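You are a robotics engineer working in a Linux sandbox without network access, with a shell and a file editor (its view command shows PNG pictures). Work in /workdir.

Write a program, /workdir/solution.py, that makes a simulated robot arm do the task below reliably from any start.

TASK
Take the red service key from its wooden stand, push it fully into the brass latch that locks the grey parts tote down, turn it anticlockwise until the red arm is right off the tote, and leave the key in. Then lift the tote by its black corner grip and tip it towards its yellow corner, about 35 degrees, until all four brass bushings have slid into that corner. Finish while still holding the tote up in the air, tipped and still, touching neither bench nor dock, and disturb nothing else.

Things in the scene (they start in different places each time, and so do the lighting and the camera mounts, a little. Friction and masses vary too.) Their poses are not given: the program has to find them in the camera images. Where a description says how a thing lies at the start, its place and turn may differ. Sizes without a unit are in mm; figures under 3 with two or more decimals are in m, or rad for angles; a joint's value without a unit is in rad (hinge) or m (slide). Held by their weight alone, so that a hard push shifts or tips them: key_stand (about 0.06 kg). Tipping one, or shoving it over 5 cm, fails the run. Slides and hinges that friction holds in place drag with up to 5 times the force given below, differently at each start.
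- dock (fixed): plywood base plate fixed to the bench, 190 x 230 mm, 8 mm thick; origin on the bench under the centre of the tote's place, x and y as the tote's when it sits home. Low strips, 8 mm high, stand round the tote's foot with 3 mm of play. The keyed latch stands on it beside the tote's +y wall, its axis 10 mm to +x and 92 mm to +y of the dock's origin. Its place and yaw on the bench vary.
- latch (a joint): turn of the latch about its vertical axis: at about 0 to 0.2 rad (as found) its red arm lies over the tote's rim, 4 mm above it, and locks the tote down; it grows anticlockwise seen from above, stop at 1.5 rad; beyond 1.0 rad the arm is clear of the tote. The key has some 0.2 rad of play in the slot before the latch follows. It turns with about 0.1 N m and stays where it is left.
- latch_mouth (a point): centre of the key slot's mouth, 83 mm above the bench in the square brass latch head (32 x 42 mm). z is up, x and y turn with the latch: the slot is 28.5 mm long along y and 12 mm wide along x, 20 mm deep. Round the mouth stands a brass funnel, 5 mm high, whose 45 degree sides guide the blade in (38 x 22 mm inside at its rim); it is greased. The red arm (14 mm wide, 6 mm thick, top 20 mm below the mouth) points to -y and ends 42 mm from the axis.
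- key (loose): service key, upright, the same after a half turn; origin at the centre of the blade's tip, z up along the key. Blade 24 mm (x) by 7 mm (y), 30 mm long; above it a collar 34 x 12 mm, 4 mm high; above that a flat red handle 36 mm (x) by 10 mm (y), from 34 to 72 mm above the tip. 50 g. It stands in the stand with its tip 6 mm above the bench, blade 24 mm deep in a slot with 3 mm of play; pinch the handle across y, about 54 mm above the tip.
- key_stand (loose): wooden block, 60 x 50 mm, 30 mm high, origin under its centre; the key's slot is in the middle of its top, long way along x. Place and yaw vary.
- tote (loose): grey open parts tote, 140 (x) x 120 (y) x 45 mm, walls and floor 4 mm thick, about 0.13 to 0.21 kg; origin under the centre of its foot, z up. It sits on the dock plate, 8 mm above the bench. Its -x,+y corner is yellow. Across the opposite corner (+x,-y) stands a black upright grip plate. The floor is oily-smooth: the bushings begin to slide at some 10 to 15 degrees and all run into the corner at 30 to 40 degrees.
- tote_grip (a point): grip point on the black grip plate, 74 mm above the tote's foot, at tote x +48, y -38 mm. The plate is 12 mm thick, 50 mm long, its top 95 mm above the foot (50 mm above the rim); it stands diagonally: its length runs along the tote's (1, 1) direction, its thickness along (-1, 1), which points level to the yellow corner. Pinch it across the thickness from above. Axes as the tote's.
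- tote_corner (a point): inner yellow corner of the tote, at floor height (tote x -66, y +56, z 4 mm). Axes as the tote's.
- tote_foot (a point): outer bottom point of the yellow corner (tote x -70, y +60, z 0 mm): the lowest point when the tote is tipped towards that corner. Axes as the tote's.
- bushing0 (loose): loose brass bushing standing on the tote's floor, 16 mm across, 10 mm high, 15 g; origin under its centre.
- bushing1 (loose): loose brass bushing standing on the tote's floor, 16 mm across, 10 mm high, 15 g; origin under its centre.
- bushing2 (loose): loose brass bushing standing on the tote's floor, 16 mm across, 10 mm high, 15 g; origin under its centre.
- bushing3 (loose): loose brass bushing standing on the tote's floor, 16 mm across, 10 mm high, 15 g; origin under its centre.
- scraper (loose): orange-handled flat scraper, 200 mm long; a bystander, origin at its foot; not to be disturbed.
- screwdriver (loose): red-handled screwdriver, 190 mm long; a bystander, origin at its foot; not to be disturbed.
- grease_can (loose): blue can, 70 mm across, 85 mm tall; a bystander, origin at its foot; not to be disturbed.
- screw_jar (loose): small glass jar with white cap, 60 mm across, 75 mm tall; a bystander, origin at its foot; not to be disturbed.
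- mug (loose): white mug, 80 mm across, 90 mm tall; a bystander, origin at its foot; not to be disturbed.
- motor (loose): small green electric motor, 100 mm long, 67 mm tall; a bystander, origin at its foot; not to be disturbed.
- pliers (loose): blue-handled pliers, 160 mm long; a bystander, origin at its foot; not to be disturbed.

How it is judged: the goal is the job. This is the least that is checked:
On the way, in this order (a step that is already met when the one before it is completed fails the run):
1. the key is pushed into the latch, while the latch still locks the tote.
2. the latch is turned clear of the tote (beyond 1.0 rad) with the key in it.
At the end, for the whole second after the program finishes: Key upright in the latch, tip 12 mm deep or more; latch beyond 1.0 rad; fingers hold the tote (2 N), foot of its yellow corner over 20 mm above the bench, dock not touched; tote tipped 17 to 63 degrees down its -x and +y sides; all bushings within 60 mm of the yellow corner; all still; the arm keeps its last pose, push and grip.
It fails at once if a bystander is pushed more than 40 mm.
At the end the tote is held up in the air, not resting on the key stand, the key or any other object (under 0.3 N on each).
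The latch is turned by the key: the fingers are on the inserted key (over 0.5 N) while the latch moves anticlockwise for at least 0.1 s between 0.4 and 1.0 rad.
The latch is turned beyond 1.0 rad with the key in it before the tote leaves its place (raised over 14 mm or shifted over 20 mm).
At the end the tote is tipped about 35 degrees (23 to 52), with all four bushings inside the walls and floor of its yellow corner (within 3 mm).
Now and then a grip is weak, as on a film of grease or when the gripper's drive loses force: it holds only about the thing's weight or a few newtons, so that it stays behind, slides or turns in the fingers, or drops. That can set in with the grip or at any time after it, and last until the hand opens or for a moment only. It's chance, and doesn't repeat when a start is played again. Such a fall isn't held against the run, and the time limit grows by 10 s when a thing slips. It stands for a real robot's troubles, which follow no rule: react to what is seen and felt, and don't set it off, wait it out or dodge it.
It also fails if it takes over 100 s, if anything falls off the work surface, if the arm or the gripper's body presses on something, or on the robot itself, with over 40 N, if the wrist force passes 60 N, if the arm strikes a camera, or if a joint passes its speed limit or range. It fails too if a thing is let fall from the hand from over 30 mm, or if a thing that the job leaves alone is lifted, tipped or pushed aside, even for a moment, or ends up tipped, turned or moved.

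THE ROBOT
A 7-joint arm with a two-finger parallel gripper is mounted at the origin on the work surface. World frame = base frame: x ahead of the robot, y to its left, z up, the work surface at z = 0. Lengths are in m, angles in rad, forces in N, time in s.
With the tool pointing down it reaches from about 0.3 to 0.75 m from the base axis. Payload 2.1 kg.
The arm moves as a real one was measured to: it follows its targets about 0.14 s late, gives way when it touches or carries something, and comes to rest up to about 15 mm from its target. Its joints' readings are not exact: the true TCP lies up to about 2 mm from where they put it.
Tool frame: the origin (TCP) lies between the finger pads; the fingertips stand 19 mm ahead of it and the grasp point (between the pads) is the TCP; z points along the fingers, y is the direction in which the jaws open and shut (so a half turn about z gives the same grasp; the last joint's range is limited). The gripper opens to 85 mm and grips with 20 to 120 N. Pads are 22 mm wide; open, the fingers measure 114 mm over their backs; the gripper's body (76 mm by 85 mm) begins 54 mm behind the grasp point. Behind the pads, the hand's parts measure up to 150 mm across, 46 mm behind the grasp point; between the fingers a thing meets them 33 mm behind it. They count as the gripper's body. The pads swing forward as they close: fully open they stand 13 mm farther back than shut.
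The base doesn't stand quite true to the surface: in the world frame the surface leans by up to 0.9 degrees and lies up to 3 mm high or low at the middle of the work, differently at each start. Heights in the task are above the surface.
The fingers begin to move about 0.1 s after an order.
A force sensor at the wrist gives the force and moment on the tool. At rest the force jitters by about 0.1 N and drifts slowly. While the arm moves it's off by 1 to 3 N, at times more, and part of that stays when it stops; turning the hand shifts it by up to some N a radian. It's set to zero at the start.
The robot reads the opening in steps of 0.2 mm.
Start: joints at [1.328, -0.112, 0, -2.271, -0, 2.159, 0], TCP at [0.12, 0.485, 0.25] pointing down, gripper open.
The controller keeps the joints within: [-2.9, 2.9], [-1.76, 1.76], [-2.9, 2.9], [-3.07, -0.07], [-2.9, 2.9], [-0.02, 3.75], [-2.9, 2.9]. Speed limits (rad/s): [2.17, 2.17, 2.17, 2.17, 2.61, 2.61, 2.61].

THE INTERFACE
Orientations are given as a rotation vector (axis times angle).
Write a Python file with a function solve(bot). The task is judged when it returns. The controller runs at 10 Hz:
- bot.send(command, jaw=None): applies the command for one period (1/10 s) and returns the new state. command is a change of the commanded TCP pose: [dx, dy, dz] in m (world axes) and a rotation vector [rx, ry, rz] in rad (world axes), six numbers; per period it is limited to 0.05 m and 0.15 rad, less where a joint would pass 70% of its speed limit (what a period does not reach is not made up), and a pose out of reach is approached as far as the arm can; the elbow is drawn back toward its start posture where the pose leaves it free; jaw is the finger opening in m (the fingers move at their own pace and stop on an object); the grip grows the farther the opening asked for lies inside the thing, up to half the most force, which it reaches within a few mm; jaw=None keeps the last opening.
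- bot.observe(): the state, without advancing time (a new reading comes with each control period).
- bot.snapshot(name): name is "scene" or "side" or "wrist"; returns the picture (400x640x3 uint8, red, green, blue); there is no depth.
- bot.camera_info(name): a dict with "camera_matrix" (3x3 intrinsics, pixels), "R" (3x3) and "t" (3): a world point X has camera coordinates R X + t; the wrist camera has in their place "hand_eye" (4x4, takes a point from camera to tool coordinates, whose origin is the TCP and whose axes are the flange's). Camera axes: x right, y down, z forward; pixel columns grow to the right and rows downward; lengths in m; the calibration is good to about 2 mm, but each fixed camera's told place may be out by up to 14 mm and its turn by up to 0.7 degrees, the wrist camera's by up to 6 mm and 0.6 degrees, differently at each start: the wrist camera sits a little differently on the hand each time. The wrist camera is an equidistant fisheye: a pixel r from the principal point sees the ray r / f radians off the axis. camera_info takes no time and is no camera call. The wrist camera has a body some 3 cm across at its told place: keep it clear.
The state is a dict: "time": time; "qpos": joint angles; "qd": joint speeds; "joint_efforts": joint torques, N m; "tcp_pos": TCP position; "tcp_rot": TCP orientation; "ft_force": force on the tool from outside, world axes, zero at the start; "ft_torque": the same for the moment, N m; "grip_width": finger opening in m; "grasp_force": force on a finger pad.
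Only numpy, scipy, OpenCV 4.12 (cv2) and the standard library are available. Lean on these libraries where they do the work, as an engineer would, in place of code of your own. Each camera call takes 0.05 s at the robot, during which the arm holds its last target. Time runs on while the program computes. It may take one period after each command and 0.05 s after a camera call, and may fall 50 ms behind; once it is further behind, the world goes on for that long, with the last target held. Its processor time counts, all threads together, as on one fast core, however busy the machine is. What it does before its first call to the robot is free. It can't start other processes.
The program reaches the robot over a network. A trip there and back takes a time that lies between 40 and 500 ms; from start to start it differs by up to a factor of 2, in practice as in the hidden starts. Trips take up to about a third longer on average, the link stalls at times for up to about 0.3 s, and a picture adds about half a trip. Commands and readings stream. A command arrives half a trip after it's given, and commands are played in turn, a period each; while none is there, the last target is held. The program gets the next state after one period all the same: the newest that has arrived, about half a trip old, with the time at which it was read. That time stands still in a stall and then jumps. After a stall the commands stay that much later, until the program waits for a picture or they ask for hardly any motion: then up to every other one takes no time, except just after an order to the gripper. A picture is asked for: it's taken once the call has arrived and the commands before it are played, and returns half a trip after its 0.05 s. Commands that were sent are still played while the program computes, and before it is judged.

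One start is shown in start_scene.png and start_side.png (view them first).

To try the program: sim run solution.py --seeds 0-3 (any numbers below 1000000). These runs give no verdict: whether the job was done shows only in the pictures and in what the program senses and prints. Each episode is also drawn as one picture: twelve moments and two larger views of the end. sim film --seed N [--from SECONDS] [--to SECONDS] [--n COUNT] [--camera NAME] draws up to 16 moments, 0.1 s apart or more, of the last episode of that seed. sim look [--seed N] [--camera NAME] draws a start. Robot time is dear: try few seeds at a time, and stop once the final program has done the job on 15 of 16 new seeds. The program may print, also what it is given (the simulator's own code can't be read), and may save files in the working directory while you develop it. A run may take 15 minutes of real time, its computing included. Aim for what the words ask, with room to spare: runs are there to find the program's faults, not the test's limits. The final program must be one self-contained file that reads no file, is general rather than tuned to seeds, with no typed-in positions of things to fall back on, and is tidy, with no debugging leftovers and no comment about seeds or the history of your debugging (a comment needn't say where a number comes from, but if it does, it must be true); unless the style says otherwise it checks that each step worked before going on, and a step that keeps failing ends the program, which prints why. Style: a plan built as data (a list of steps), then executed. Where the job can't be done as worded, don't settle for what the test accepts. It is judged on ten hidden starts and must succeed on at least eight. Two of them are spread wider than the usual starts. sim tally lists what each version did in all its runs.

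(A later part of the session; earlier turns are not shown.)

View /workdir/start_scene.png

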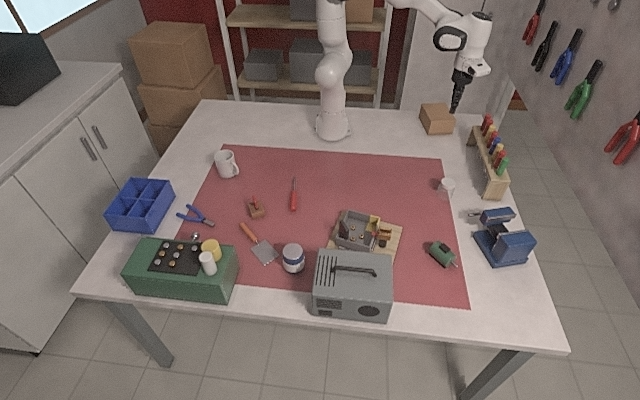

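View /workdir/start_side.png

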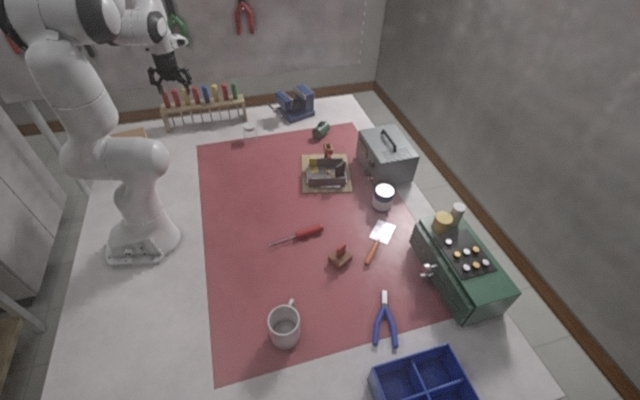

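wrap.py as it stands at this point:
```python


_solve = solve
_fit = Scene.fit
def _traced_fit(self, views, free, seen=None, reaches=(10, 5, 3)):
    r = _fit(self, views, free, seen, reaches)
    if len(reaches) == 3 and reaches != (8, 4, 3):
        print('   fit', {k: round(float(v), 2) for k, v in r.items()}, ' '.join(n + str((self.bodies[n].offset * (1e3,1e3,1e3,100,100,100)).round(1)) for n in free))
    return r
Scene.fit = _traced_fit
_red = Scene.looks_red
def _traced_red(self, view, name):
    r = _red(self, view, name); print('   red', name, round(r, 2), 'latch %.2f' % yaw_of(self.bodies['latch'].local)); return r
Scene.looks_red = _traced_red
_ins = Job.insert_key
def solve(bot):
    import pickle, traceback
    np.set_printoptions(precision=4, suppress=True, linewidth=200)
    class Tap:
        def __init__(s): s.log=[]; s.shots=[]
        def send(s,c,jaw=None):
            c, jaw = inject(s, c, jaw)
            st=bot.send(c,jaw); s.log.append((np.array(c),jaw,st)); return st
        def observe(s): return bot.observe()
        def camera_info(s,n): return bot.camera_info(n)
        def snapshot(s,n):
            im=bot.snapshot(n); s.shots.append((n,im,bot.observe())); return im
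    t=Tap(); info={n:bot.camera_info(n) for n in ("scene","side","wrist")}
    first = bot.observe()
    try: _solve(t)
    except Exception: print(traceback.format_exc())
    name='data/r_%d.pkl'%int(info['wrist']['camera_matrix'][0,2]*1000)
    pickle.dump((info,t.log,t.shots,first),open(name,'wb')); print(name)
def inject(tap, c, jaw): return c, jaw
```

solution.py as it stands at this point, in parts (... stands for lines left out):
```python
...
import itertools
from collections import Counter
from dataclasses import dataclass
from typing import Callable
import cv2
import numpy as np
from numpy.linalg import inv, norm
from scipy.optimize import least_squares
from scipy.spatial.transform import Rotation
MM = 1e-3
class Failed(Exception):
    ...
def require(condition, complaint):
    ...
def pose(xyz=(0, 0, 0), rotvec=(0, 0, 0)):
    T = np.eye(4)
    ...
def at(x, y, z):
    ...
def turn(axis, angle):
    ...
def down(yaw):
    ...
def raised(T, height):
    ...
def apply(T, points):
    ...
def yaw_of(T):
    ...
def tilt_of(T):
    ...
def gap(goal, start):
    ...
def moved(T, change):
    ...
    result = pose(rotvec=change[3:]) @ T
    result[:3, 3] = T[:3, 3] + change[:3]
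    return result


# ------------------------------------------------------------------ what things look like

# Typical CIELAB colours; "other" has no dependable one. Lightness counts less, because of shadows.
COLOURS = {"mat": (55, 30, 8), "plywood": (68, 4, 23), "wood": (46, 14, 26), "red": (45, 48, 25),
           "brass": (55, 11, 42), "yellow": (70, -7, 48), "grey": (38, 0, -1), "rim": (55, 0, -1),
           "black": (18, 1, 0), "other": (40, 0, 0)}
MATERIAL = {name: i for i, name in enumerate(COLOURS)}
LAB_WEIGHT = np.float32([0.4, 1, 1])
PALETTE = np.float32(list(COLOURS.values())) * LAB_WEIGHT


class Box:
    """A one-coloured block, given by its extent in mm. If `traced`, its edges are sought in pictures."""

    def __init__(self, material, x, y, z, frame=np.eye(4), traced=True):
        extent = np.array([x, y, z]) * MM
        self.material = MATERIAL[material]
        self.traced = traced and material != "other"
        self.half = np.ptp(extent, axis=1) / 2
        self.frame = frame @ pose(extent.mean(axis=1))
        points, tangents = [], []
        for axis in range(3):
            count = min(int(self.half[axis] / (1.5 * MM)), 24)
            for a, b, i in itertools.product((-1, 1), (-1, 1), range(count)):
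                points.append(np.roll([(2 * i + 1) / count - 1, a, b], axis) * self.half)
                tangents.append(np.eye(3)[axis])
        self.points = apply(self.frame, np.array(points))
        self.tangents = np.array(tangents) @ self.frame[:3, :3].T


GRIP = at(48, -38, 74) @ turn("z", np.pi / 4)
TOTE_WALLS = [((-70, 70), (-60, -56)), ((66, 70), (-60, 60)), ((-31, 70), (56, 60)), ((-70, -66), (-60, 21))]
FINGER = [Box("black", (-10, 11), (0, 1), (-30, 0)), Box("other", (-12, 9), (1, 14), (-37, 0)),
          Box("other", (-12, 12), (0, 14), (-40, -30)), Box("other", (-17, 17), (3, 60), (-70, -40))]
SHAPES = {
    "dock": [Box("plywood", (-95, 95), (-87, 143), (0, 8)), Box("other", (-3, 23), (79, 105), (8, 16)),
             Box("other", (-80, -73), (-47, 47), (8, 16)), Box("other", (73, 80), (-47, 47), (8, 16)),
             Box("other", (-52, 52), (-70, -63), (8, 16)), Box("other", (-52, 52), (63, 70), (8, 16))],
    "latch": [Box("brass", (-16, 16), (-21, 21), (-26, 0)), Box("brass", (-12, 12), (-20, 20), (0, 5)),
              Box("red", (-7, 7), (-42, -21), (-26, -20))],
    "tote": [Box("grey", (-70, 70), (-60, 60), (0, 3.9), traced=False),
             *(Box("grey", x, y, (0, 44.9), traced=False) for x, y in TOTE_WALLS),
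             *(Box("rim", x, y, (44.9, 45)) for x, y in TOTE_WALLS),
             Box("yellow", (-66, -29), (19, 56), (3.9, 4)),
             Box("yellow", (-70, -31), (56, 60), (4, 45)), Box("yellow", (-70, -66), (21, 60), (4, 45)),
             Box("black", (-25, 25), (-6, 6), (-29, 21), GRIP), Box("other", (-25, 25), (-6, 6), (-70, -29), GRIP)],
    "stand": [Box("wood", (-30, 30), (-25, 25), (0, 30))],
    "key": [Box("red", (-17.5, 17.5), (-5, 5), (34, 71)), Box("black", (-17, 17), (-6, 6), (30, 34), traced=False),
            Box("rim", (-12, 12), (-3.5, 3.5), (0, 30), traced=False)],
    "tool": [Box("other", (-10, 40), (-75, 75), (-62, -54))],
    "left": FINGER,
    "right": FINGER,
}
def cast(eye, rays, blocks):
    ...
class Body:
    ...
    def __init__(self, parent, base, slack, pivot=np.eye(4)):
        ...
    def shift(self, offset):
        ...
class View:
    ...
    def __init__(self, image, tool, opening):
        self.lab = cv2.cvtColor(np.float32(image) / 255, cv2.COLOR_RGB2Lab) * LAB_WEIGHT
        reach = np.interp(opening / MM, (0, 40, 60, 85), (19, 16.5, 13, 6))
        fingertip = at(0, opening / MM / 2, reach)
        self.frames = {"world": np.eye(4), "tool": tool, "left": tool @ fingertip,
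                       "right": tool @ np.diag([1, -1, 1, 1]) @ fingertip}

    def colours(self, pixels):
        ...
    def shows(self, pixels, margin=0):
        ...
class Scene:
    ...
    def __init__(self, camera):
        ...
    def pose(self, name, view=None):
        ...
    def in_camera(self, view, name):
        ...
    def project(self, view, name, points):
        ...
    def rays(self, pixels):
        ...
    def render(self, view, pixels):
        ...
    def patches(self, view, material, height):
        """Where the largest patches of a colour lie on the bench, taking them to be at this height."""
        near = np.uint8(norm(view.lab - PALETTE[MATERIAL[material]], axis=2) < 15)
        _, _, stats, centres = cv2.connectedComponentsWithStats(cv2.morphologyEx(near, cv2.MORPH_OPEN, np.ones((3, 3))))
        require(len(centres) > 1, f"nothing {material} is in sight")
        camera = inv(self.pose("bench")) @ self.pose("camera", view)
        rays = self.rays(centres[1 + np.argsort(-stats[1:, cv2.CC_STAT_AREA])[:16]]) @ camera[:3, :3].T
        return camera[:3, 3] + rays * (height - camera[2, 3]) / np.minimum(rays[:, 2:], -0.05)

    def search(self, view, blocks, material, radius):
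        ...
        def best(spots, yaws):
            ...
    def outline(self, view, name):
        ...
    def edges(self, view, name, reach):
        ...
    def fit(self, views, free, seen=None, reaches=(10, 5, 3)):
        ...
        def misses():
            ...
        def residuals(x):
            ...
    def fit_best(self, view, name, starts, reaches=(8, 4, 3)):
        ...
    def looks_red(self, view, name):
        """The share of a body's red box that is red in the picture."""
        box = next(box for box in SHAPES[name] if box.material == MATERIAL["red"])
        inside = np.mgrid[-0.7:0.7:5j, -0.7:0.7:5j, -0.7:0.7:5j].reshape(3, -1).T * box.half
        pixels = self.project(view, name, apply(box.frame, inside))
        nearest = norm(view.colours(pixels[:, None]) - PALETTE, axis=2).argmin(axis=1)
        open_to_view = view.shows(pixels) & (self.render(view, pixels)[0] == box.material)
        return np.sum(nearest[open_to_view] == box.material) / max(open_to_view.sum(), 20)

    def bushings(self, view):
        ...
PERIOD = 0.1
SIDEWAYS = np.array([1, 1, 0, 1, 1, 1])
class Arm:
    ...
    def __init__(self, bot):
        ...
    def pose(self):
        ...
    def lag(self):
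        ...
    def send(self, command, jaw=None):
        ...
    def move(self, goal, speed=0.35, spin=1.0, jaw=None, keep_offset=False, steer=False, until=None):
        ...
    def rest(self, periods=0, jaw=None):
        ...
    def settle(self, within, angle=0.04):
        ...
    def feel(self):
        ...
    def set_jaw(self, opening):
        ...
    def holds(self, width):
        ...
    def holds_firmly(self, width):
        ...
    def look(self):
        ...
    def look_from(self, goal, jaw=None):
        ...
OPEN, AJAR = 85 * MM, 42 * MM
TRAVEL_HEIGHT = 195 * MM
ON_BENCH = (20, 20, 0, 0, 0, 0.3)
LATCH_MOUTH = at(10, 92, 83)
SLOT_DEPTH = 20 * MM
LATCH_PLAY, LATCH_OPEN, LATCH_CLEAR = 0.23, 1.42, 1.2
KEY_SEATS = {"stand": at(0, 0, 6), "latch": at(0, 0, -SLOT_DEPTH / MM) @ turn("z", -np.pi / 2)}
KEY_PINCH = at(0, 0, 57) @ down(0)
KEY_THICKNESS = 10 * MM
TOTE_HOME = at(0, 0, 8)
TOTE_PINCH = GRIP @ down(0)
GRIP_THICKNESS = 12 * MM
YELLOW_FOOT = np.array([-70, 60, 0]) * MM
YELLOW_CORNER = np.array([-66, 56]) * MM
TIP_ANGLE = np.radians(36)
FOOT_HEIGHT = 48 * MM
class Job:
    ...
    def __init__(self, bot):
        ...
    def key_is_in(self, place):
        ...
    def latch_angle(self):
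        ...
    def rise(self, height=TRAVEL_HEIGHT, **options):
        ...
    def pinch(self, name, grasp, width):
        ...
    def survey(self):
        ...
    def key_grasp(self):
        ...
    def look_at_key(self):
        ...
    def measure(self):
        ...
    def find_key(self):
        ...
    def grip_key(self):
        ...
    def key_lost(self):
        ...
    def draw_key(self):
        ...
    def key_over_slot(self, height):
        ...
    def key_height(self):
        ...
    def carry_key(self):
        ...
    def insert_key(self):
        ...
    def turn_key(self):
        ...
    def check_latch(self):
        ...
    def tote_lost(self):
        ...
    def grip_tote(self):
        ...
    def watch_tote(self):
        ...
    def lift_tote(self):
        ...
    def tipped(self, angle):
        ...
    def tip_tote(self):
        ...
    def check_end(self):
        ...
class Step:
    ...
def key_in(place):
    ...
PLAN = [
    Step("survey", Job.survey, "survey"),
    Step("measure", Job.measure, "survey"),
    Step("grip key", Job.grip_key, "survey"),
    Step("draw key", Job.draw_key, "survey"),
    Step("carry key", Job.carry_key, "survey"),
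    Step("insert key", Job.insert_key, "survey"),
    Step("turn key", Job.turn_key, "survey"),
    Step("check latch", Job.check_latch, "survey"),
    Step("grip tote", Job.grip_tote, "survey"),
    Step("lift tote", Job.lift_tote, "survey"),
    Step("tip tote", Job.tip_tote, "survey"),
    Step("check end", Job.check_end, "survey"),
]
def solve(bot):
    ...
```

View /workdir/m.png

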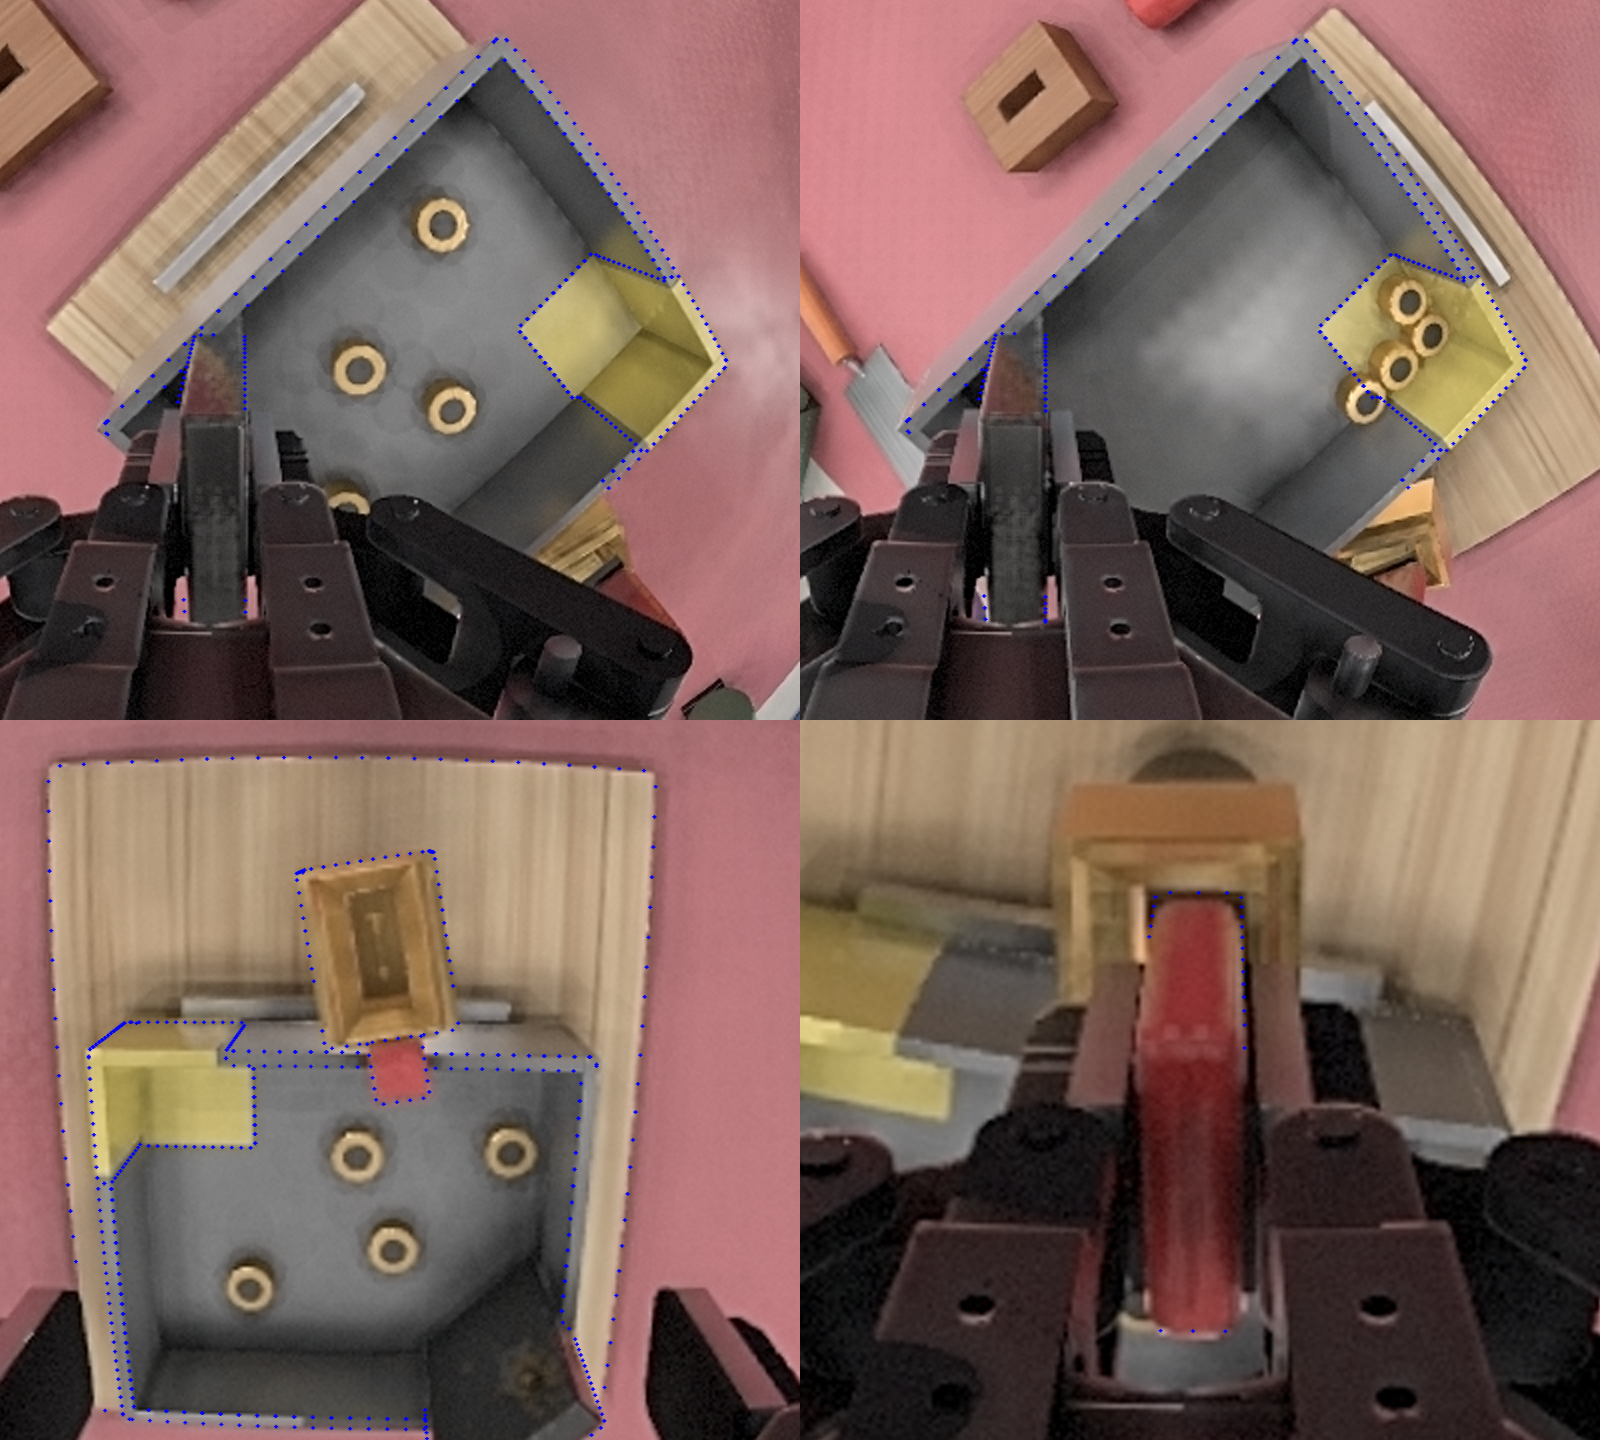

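```bash
cd /workdir; python3 - <<'E'
s=open('solution.py').read()
s=s.replace("count = min(int(self.half[axis] / (1.5 * MM)), 24)","count = int(np.clip(self.half[axis] / (1.5 * MM), 6, 24)) if self.half[axis] > 2.5 * MM else 0")
open('solution.py','w').write(s)
E
cat solution.py wrap.py > dev.py; sim run dev.py --seeds 1-4
```

```text
seed 1: ran (46.38 s, 0.63 s of it while the program computed)
  peaks (forces smoothed over 0.04 s; joint_speed as a share of its limit): {'wrist_N': 16.29, 'joint_speed': 0.59}
  printed:
       fit {'dock': 1.0, 'stand': 0.6, 'left': 0.62, 'right': 0.62} dock[-1.4  5.8  0.   0.   0.   1.4] stand[-1.6  8.   0.   0.   0.  12.6] camera[ 3.7 -1.5 -0.2 -0.1  0.5  0.1]
    4.3 s: survey
       fit {'dock': 0.93, 'latch': 0.56, 'tote': 0.77, 'stand': 0.56, 'key': 0.74, 'left': 0.83, 'right': 0.75} dock[-5.3  3.9  0.   0.   0.   1.8] latch[-0.3 -0.1  0.   0.   0.  -6.2] tote[-0.5 -0.3  0.   0.   0.  -0.1] stand[ 0.7 12.6  0.   0.   0.  12.1] key[ 0.2  0.3  0.   0.9  0.2 -7.7] camera[ 4.7 -1.7  0.5  0.6 -0.3 -0.7] bench[ 0.   0.  -2.  -0.2  2.1  0. ]
       red key 0.8 latch 0.04
    11.0 s: measure
    15.3 s: grip key
    16.7 s: draw key
       fit {'key': 0.26} key[0.3 0.  1.6 0.  0.3 0. ]
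    20.7 s: carry key
    25.2 s: insert key
    29.2 s: turn key
       fit {'tote': 0.73} tote[ 0.8 -1.9  0.   0.   0.   0. ]
       fit {'key': 0.4} key[ 0.2  0.7 -0.5  1.5  0.8 18.9]
       red key 0.36 latch 1.37
    check latch the key is not standing in the latch
    32.9 s: check latch
    37.2 s: grip tote
       fit {'tote': 0.6} tote[-0.6  0.1  0.9  1.3  1.4 -0.5]
    39.7 s: lift tote
    44.3 s: tip tote
       fit {'tote': 0.28} tote[-1.1 -1.  -1.8  0.6 -3.1 -0.9]
    check end the tote slid in the fingers
    44.9 s: check end
    data/r_317591.pkl
seed 2: ran (14.82 s, 0.49 s of it while the program computed)
  peaks (forces smoothed over 0.04 s; joint_speed as a share of its limit): {'wrist_N': 1.43, 'joint_speed': 0.61}
  printed:
       fit {'dock': 0.98, 'stand': 0.91, 'left': 0.94, 'right': 0.5} dock[-2.4  0.9  0.   0.   0.  -1.3] stand[-1.2  5.7  0.   0.   0.   8.2] camera[-0.  -3.  -1.6  0.1 -0.2 -0.1]
    4.3 s: survey
       fit {'dock': 0.92, 'latch': 0.88, 'tote': 0.59, 'stand': 0.95, 'key': 0.6, 'left': 0.94, 'right': 0.77} dock[-3.7 -2.6  0.   0.   0.  -0. ] latch[ 0.3 -0.7  0.   0.   0.   9.1] tote[ 0.1  0.2  0.   0.   0.  -0.4] stand[-5.8 11.   0.   0.   0.   7.2] key[ 0.7 -0.2  0.   0.4  0.3 -8.4] camera[ 0.4 -3.4 -1.2  0.2 -0.9 -1.2] bench[ 0.   0.  -2.1  1.   0.4  0. ]
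       red key 0.39 latch 0.19
    measure the close look does not confirm the key
    data/r_317591.pkl
seed 3: ran (7.81 s, 0.29 s of it while the program computed)
  peaks (forces smoothed over 0.04 s; joint_speed as a share of its limit): {'wrist_N': 1.41, 'joint_speed': 0.26}
  printed:
       fit {'dock': 0.0, 'stand': 0.52, 'left': 0.94, 'right': 0.81} dock[0. 0. 0. 0. 0. 0.] stand[-4.1  8.8  0.   0.   0.  -1.1] camera[0.2 0.5 3.2 0.  0.1 0.1]
    survey the dock is not to be seen
    data/r_317591.pkl
seed 4: ran (8.47 s, 0.14 s of it while the program computed)
  peaks (forces smoothed over 0.04 s; joint_speed as a share of its limit): {'wrist_N': 1.43, 'joint_speed': 0.26}
  printed:
    survey nothing yellow is in sight
    data/r_317591.pkl
seed 1 drawn, picture: /workdir/pics/film_7_1.png
seed 2 drawn, picture: /workdir/pics/film_7_2.png
seed 3 drawn, picture: /workdir/pics/film_7_3.png
seed 4 drawn, picture: /workdir/pics/film_7_4.png
4 run
```

```bash
cd /workdir; sed -i "s/name='data\/r_%d.pkl'%int(info\['wrist'\]\['camera_matrix'\]\[0,2\]\*1000)/import os; name='data\/r_%04d_%d.pkl'%(int(abs(info['scene']['t'].sum())*1e6)%10000,len(t.log))/" wrap.py; grep name= wrap.py; mv data/r_317591.pkl data/s4a.pkl; python3 -c "
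import pickle,cv2,numpy as np
info,log,shots,f=pickle.load(open('data/s4a.pkl','rb'))
I=[cv2.resize(shots[0][1][...,::-1],(600,450))]+[cv2.imread(f'pics/film_7_{i}.png')[-450:,:600] for i in (1,2,3)]
cv2.imwrite('m.png',np.vstack([np.hstack(I[:2]),np.hstack(I[2:])]))"
```

View /workdir/m.png

```text
    import os; name='data/r_%04d_%d.pkl'%(int(abs(info['scene']['t'].sum())*1e6)%10000,len(t.log))
```

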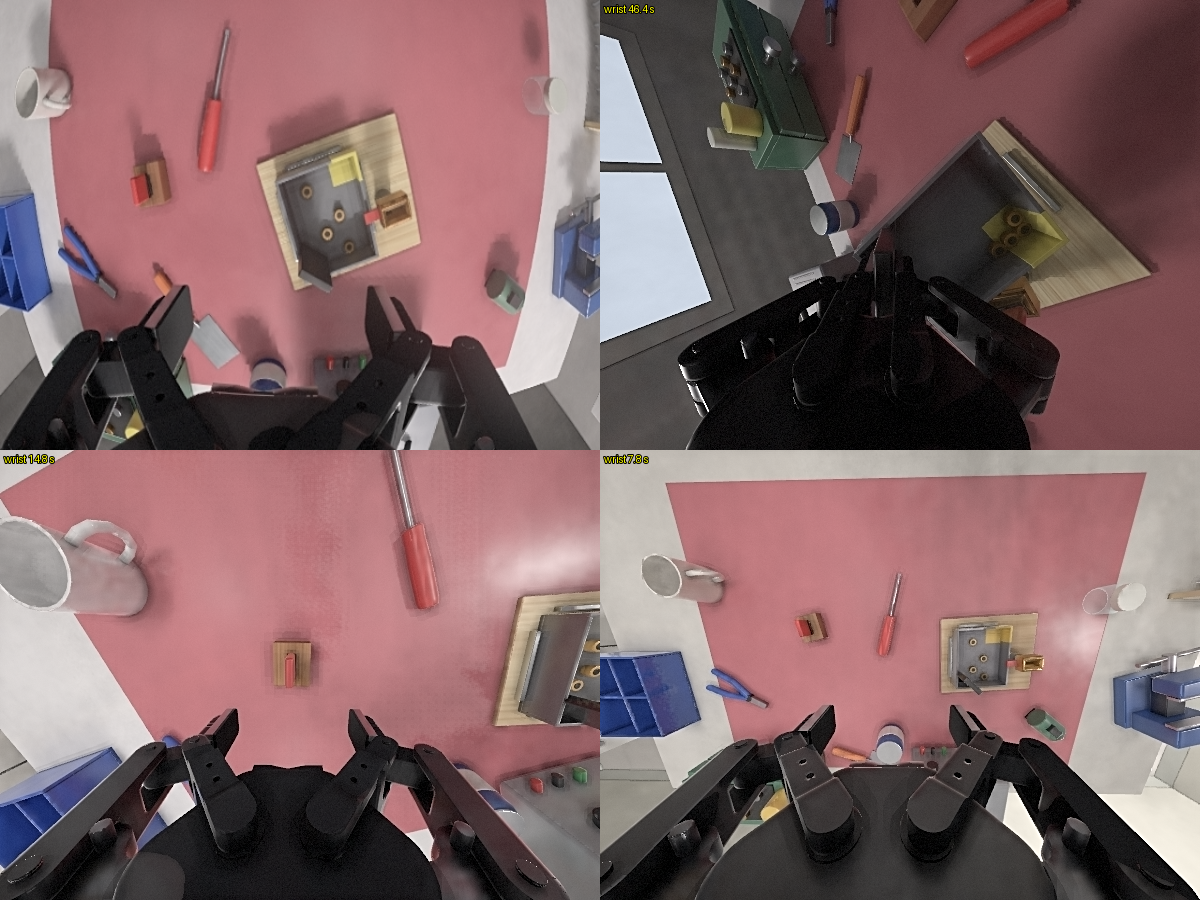

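```bash
cd /workdir; cat > probe2.py <<'E'
from_solution = None
def solve(bot):
    import pickle
    arm=Arm(bot); info={n:bot.camera_info(n) for n in ("scene","side","wrist")}
    arm.move(at(500,0,360)@down(0)); arm.rest()
    im=bot.snapshot('wrist'); name='data/sv_%04d.pkl'%(int(abs(info['scene']['t'].sum())*1e6)%10000)
    pickle.dump((info,[],[('wrist',im,bot.observe())],None),open(name,'wb')); print(name)
E
cat solution.py probe2.py > dev2.py; sim run dev2.py --seeds 1-3 | grep -E "data|seed . *:"; sim run dev2.py --seeds 5-10 | grep -E "data|seed .*:"; python3 -c "
import pickle,cv2,numpy as np,glob
F=sorted(glob.glob('data/sv_*'));print(F)
I=[pickle.load(open(f,'rb'))[2][0][1][...,::-1] for f in F]
cv2.imwrite('m.png',np.vstack([np.hstack(I[i:i+3]) for i in (0,3,6)]))"
```

View /workdir/m.png

```text
seed 1: ran (5.79 s)
    data/sv_5749.pkl
seed 2: ran (5.77 s)
    data/sv_5324.pkl
seed 3: ran (5.62 s)
    data/sv_8360.pkl
seed 5: ran (5.95 s)
    data/sv_0094.pkl
seed 6: ran (5.78 s)
    data/sv_3947.pkl
seed 7: ran (5.7 s)
    data/sv_6541.pkl
seed 8: ran (5.67 s)
    data/sv_9768.pkl
seed 9: ran (5.63 s)
    data/sv_0879.pkl
seed 10: ran (5.82 s)
    data/sv_0516.pkl
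seed 5 drawn, picture: /workdir/pics/film_16_5.png
seed 6 drawn, picture: /workdir/pics/film_16_6.png
seed 7 drawn, picture: /workdir/pics/film_16_7.png
seed 8 drawn, picture: /workdir/pics/film_16_8.png
seed 9 drawn, picture: /workdir/pics/film_16_9.png
seed 10 drawn, picture: /workdir/pics/film_16_10.png
['data/sv_0094.pkl', 'data/sv_0516.pkl', 'data/sv_0879.pkl', 'data/sv_3947.pkl', 'data/sv_5324.pkl', 'data/sv_5749.pkl', 'data/sv_6541.pkl', 'data/sv_8360.pkl', 'data/sv_9768.pkl']
```

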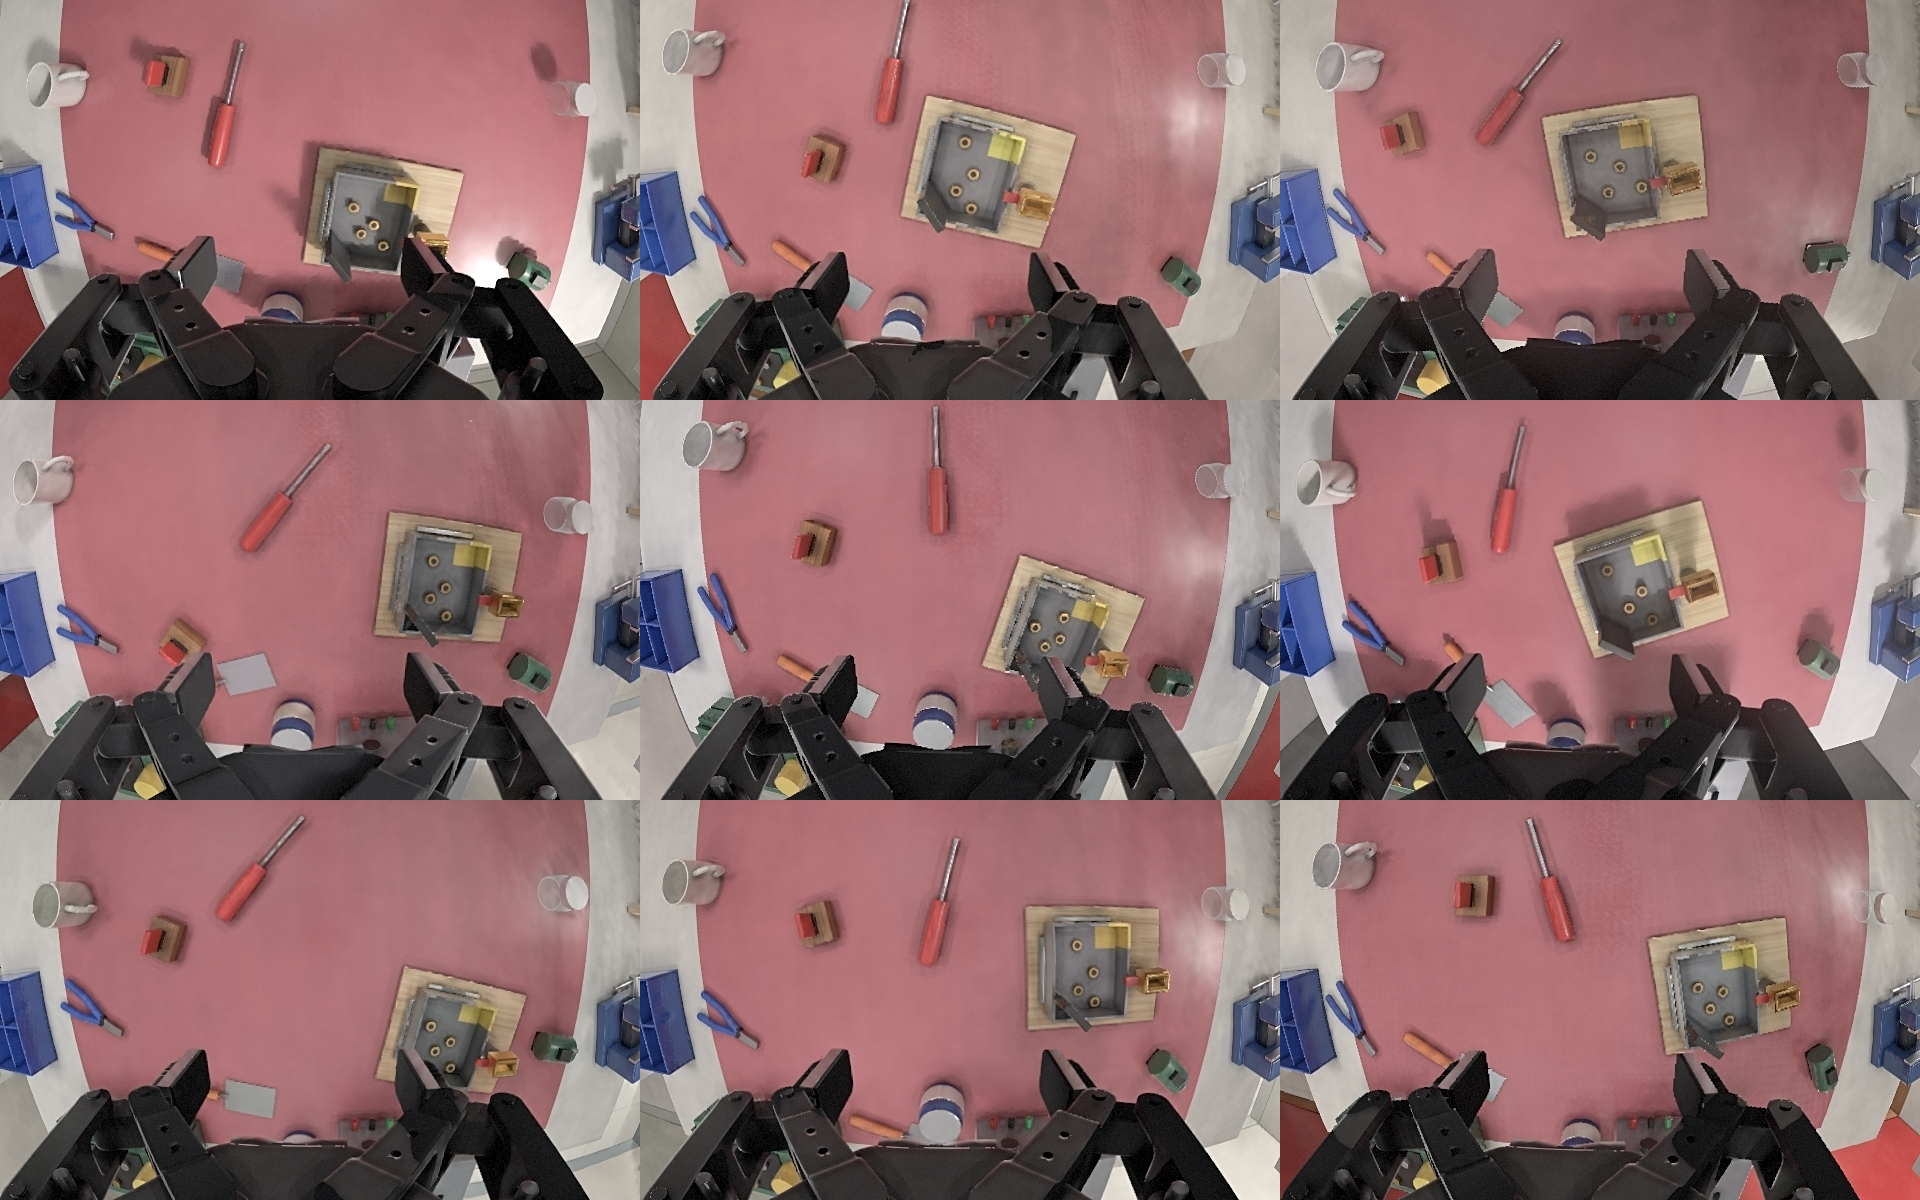

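```bash
cd /workdir; python3 - <<'E'
s=open('solution.py').read()
i=s.index('# Typical CIELAB');j=s.index('class Box')
s=s[:i]+'''def shade_free(lab):
    """CIELAB made fit for comparing under any light: shade only shifts the first value, which counts little."""
    lab = np.float32(lab)
    level = lab[..., :1] + 20
    return np.concatenate([18 * np.log(level), 70 * lab[..., 1:] / level], axis=-1)


# Typical CIELAB colours; "other" has no dependable one.
COLOURS = {"mat": (55, 30, 8), "plywood": (66, 3, 21), "wood": (42, 14, 22), "red": (45, 46, 23),
           "brass": (52, 11, 36), "yellow": (62, -2, 40), "grey": (38, 0, -1), "rim": (55, 0, -1),
           "black": (16, 1, 0), "other": (40, 0, 0)}
MATERIAL = {name: i for i, name in enumerate(COLOURS)}
PALETTE = shade_free(list(COLOURS.values()))


'''+s[j:]
s=s.replace("self.lab = cv2.cvtColor(np.float32(image) / 255, cv2.COLOR_RGB2Lab) * LAB_WEIGHT","self.lab = shade_free(cv2.cvtColor(np.float32(image) / 255, cv2.COLOR_RGB2Lab))")
s=s.replace("near = np.uint8(norm(view.lab - PALETTE[MATERIAL[material]], axis=2) < 15)","near = np.uint8(material_of(view.lab) == MATERIAL[material])")
s=s.replace("nearest = norm(view.colours(pixels[:, None]) - PALETTE, axis=2).argmin(axis=1)","nearest = material_of(view.colours(pixels[None]))[0]")
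s=s.replace('''class Box:''','''def material_of(colours):
    return np.argmax(colours @ PALETTE.T - np.sum(PALETTE ** 2, axis=1) / 2, axis=-1)


class Box:''')
open('solution.py','w').write(s)
E
cat > t4.py <<'E'
from solution import *
import pickle,time,glob
np.set_printoptions(precision=0,suppress=True,linewidth=250)
def draw(sc,v,im,names,z=2):
    o=cv2.resize(im[...,::-1],None,fx=z,fy=z,interpolation=cv2.INTER_CUBIC)
    for n in names:
        p,px,nm,st=sc.outline(v,n)
        for q in px: cv2.circle(o,tuple(np.int32(((q+.5)*z-.5)*16)),12,(255,0,0),-1,cv2.LINE_AA,4)
    return o
O=[];C=[]
for f in sorted(glob.glob('data/sv_*')):
    info,log,shots=pickle.load(open(f,'rb'))[:3]
    n,im,s=shots[0];v=View(im,pose(s['tcp_pos'],s['tcp_rot']),s['grip_width'])
    class Bot:
        def camera_info(_,n): return info[n]
        def observe(_): return s
    job=Job(Bot());sc=job.scene;B=sc.bodies
    job.arm.look_from=lambda *a:v
    try: job.survey()
    except Failed as e: print(f,e)
    px=np.mgrid[0:640:2,0:300:2].reshape(2,-1).T
    m,_=sc.render(v,px);c=v.lab[px[:,1],px[:,0]]
    C.append([np.median(c[m==k],axis=0) for k in range(9)])
    print(np.array(C[-1]).ravel(),(sc.pose('dock')[:2,3]*1e3),np.degrees(yaw_of(sc.pose('dock'))).round(),sc.pose('stand')[:2,3]*1e3,np.degrees(yaw_of(sc.pose('stand'))).round())
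    O.append(draw(sc,v,im,['dock','stand','left','right'],1))
    lab=material_of(v.lab);O.append(cv2.cvtColor(np.float32([list(COLOURS.values())]),cv2.COLOR_Lab2BGR)[0][lab]*255)
print(np.nanmedian(C,axis=0).ravel());print(PALETTE.ravel());print(list(COLOURS))
cv2.imwrite('m.png',np.vstack([np.hstack([o[:300] for o in O[i:i+6:2]]) for i in (0,6,12,1,7,13)]))
E
python3 t4.py
```

View /workdir/m.png

```text
[78. 24.  8. 82.  3. 12. 75. 15. 19. 76. 42. 23. 80.  9. 24. 76.  1. 26. 74.  1.  2. 79.  1.  2. 71.  2.  1.] [596.  73.] -9.0 [ 368. -227.] 166.0
[78. 22.  8. 81.  3. 13. 76. 15. 19. 75. 37. 22. 78. 10. 28. 81. -5. 28. 76.  2.  1. 78.  2.  3. 64.  2.  2.] [517.  22.] -14.0 [ 493. -203.] 157.0
[77. 23.  8. 80.  3. 14. 76. 16. 17. 74. 33. 17. 75.  9. 24. 78.  3. 24. 75.  3.  3. 77.  3.  4. 71.  8.  4.] [519.  17.] 9.0 [ 448. -315.] -167.0
[77. 24.  8. 78.  4. 14. 76. 16. 20. 74. 39. 23. 73. 11. 27. 77. -0. 29. 73.  1. -0. 75.  2.  2. 69.  3.  1.] [533. 182.] -5.0 [ 633. -224.] -131.0
[78. 23.  7. 81.  2. 13. 74. 14. 20. 73. 37. 21. 77. 11. 28. 79.  0. 27. 75.  1.  1. 76.  1.  2. 68.  2.  1.] [607. 149.] -17.0 [ 465. -219.] 161.0
[78. 24.  7. 81.  2. 13. 75. 17. 18. 75. 41. 20. 75. 11. 22. 82. -4. 26. 73.  3.  2. 78.  2.  3. 68.  7.  4.] [543.  53.] 18.0 [ 497. -239.] -171.0
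[77. 22.  7. 79.  4. 13. 73. 15. 17. 72. 41. 23. 76. 11. 29. 78. -2. 27. 74. -1.  2. 76. -0.  2. 60.  1.  1.] [621. 200.] -11.0 [ 462. -234.] 160.0
[78. 23.  7. 78.  4. 14. 75. 13. 17. 74. 38. 21. 75. 10. 26. 79.  2. 27. 75.  2.  0. 77.  2.  3. 63.  2.  1.] [514. 193.] 3.0 [ 443. -210.] -168.0
[78. 22.  7. 79.  2. 14. 75. 13. 17. 72. 37. 22. 75. 10. 26. 79. -3. 26. 75.  0. -0. 77.  1.  2. 63.  2.  1.] [546. 180.] 11.0 [ 400. -179.] 178.0
[78. 23.  7. 80.  3. 13. 75. 15. 18. 74. 38. 22. 75. 10. 26. 79. -0. 27. 75.  1.  1. 77.  2.  2. 68.  2.  1.]
[78. 28.  7. 80.  2. 17. 74. 16. 25. 75. 50. 25. 77. 11. 35. 79. -2. 34. 73.  0. -1. 78.  0. -1. 65.  2.  0. 74.  0.  0.]
['mat', 'plywood', 'wood', 'red', 'brass', 'yellow', 'grey', 'rim', 'black', 'other']
[ WARN:0@5.486] global loadsave.cpp:1063 imwrite_ Unsupported depth image for selected encoder is fallbacked to CV_8U.
```

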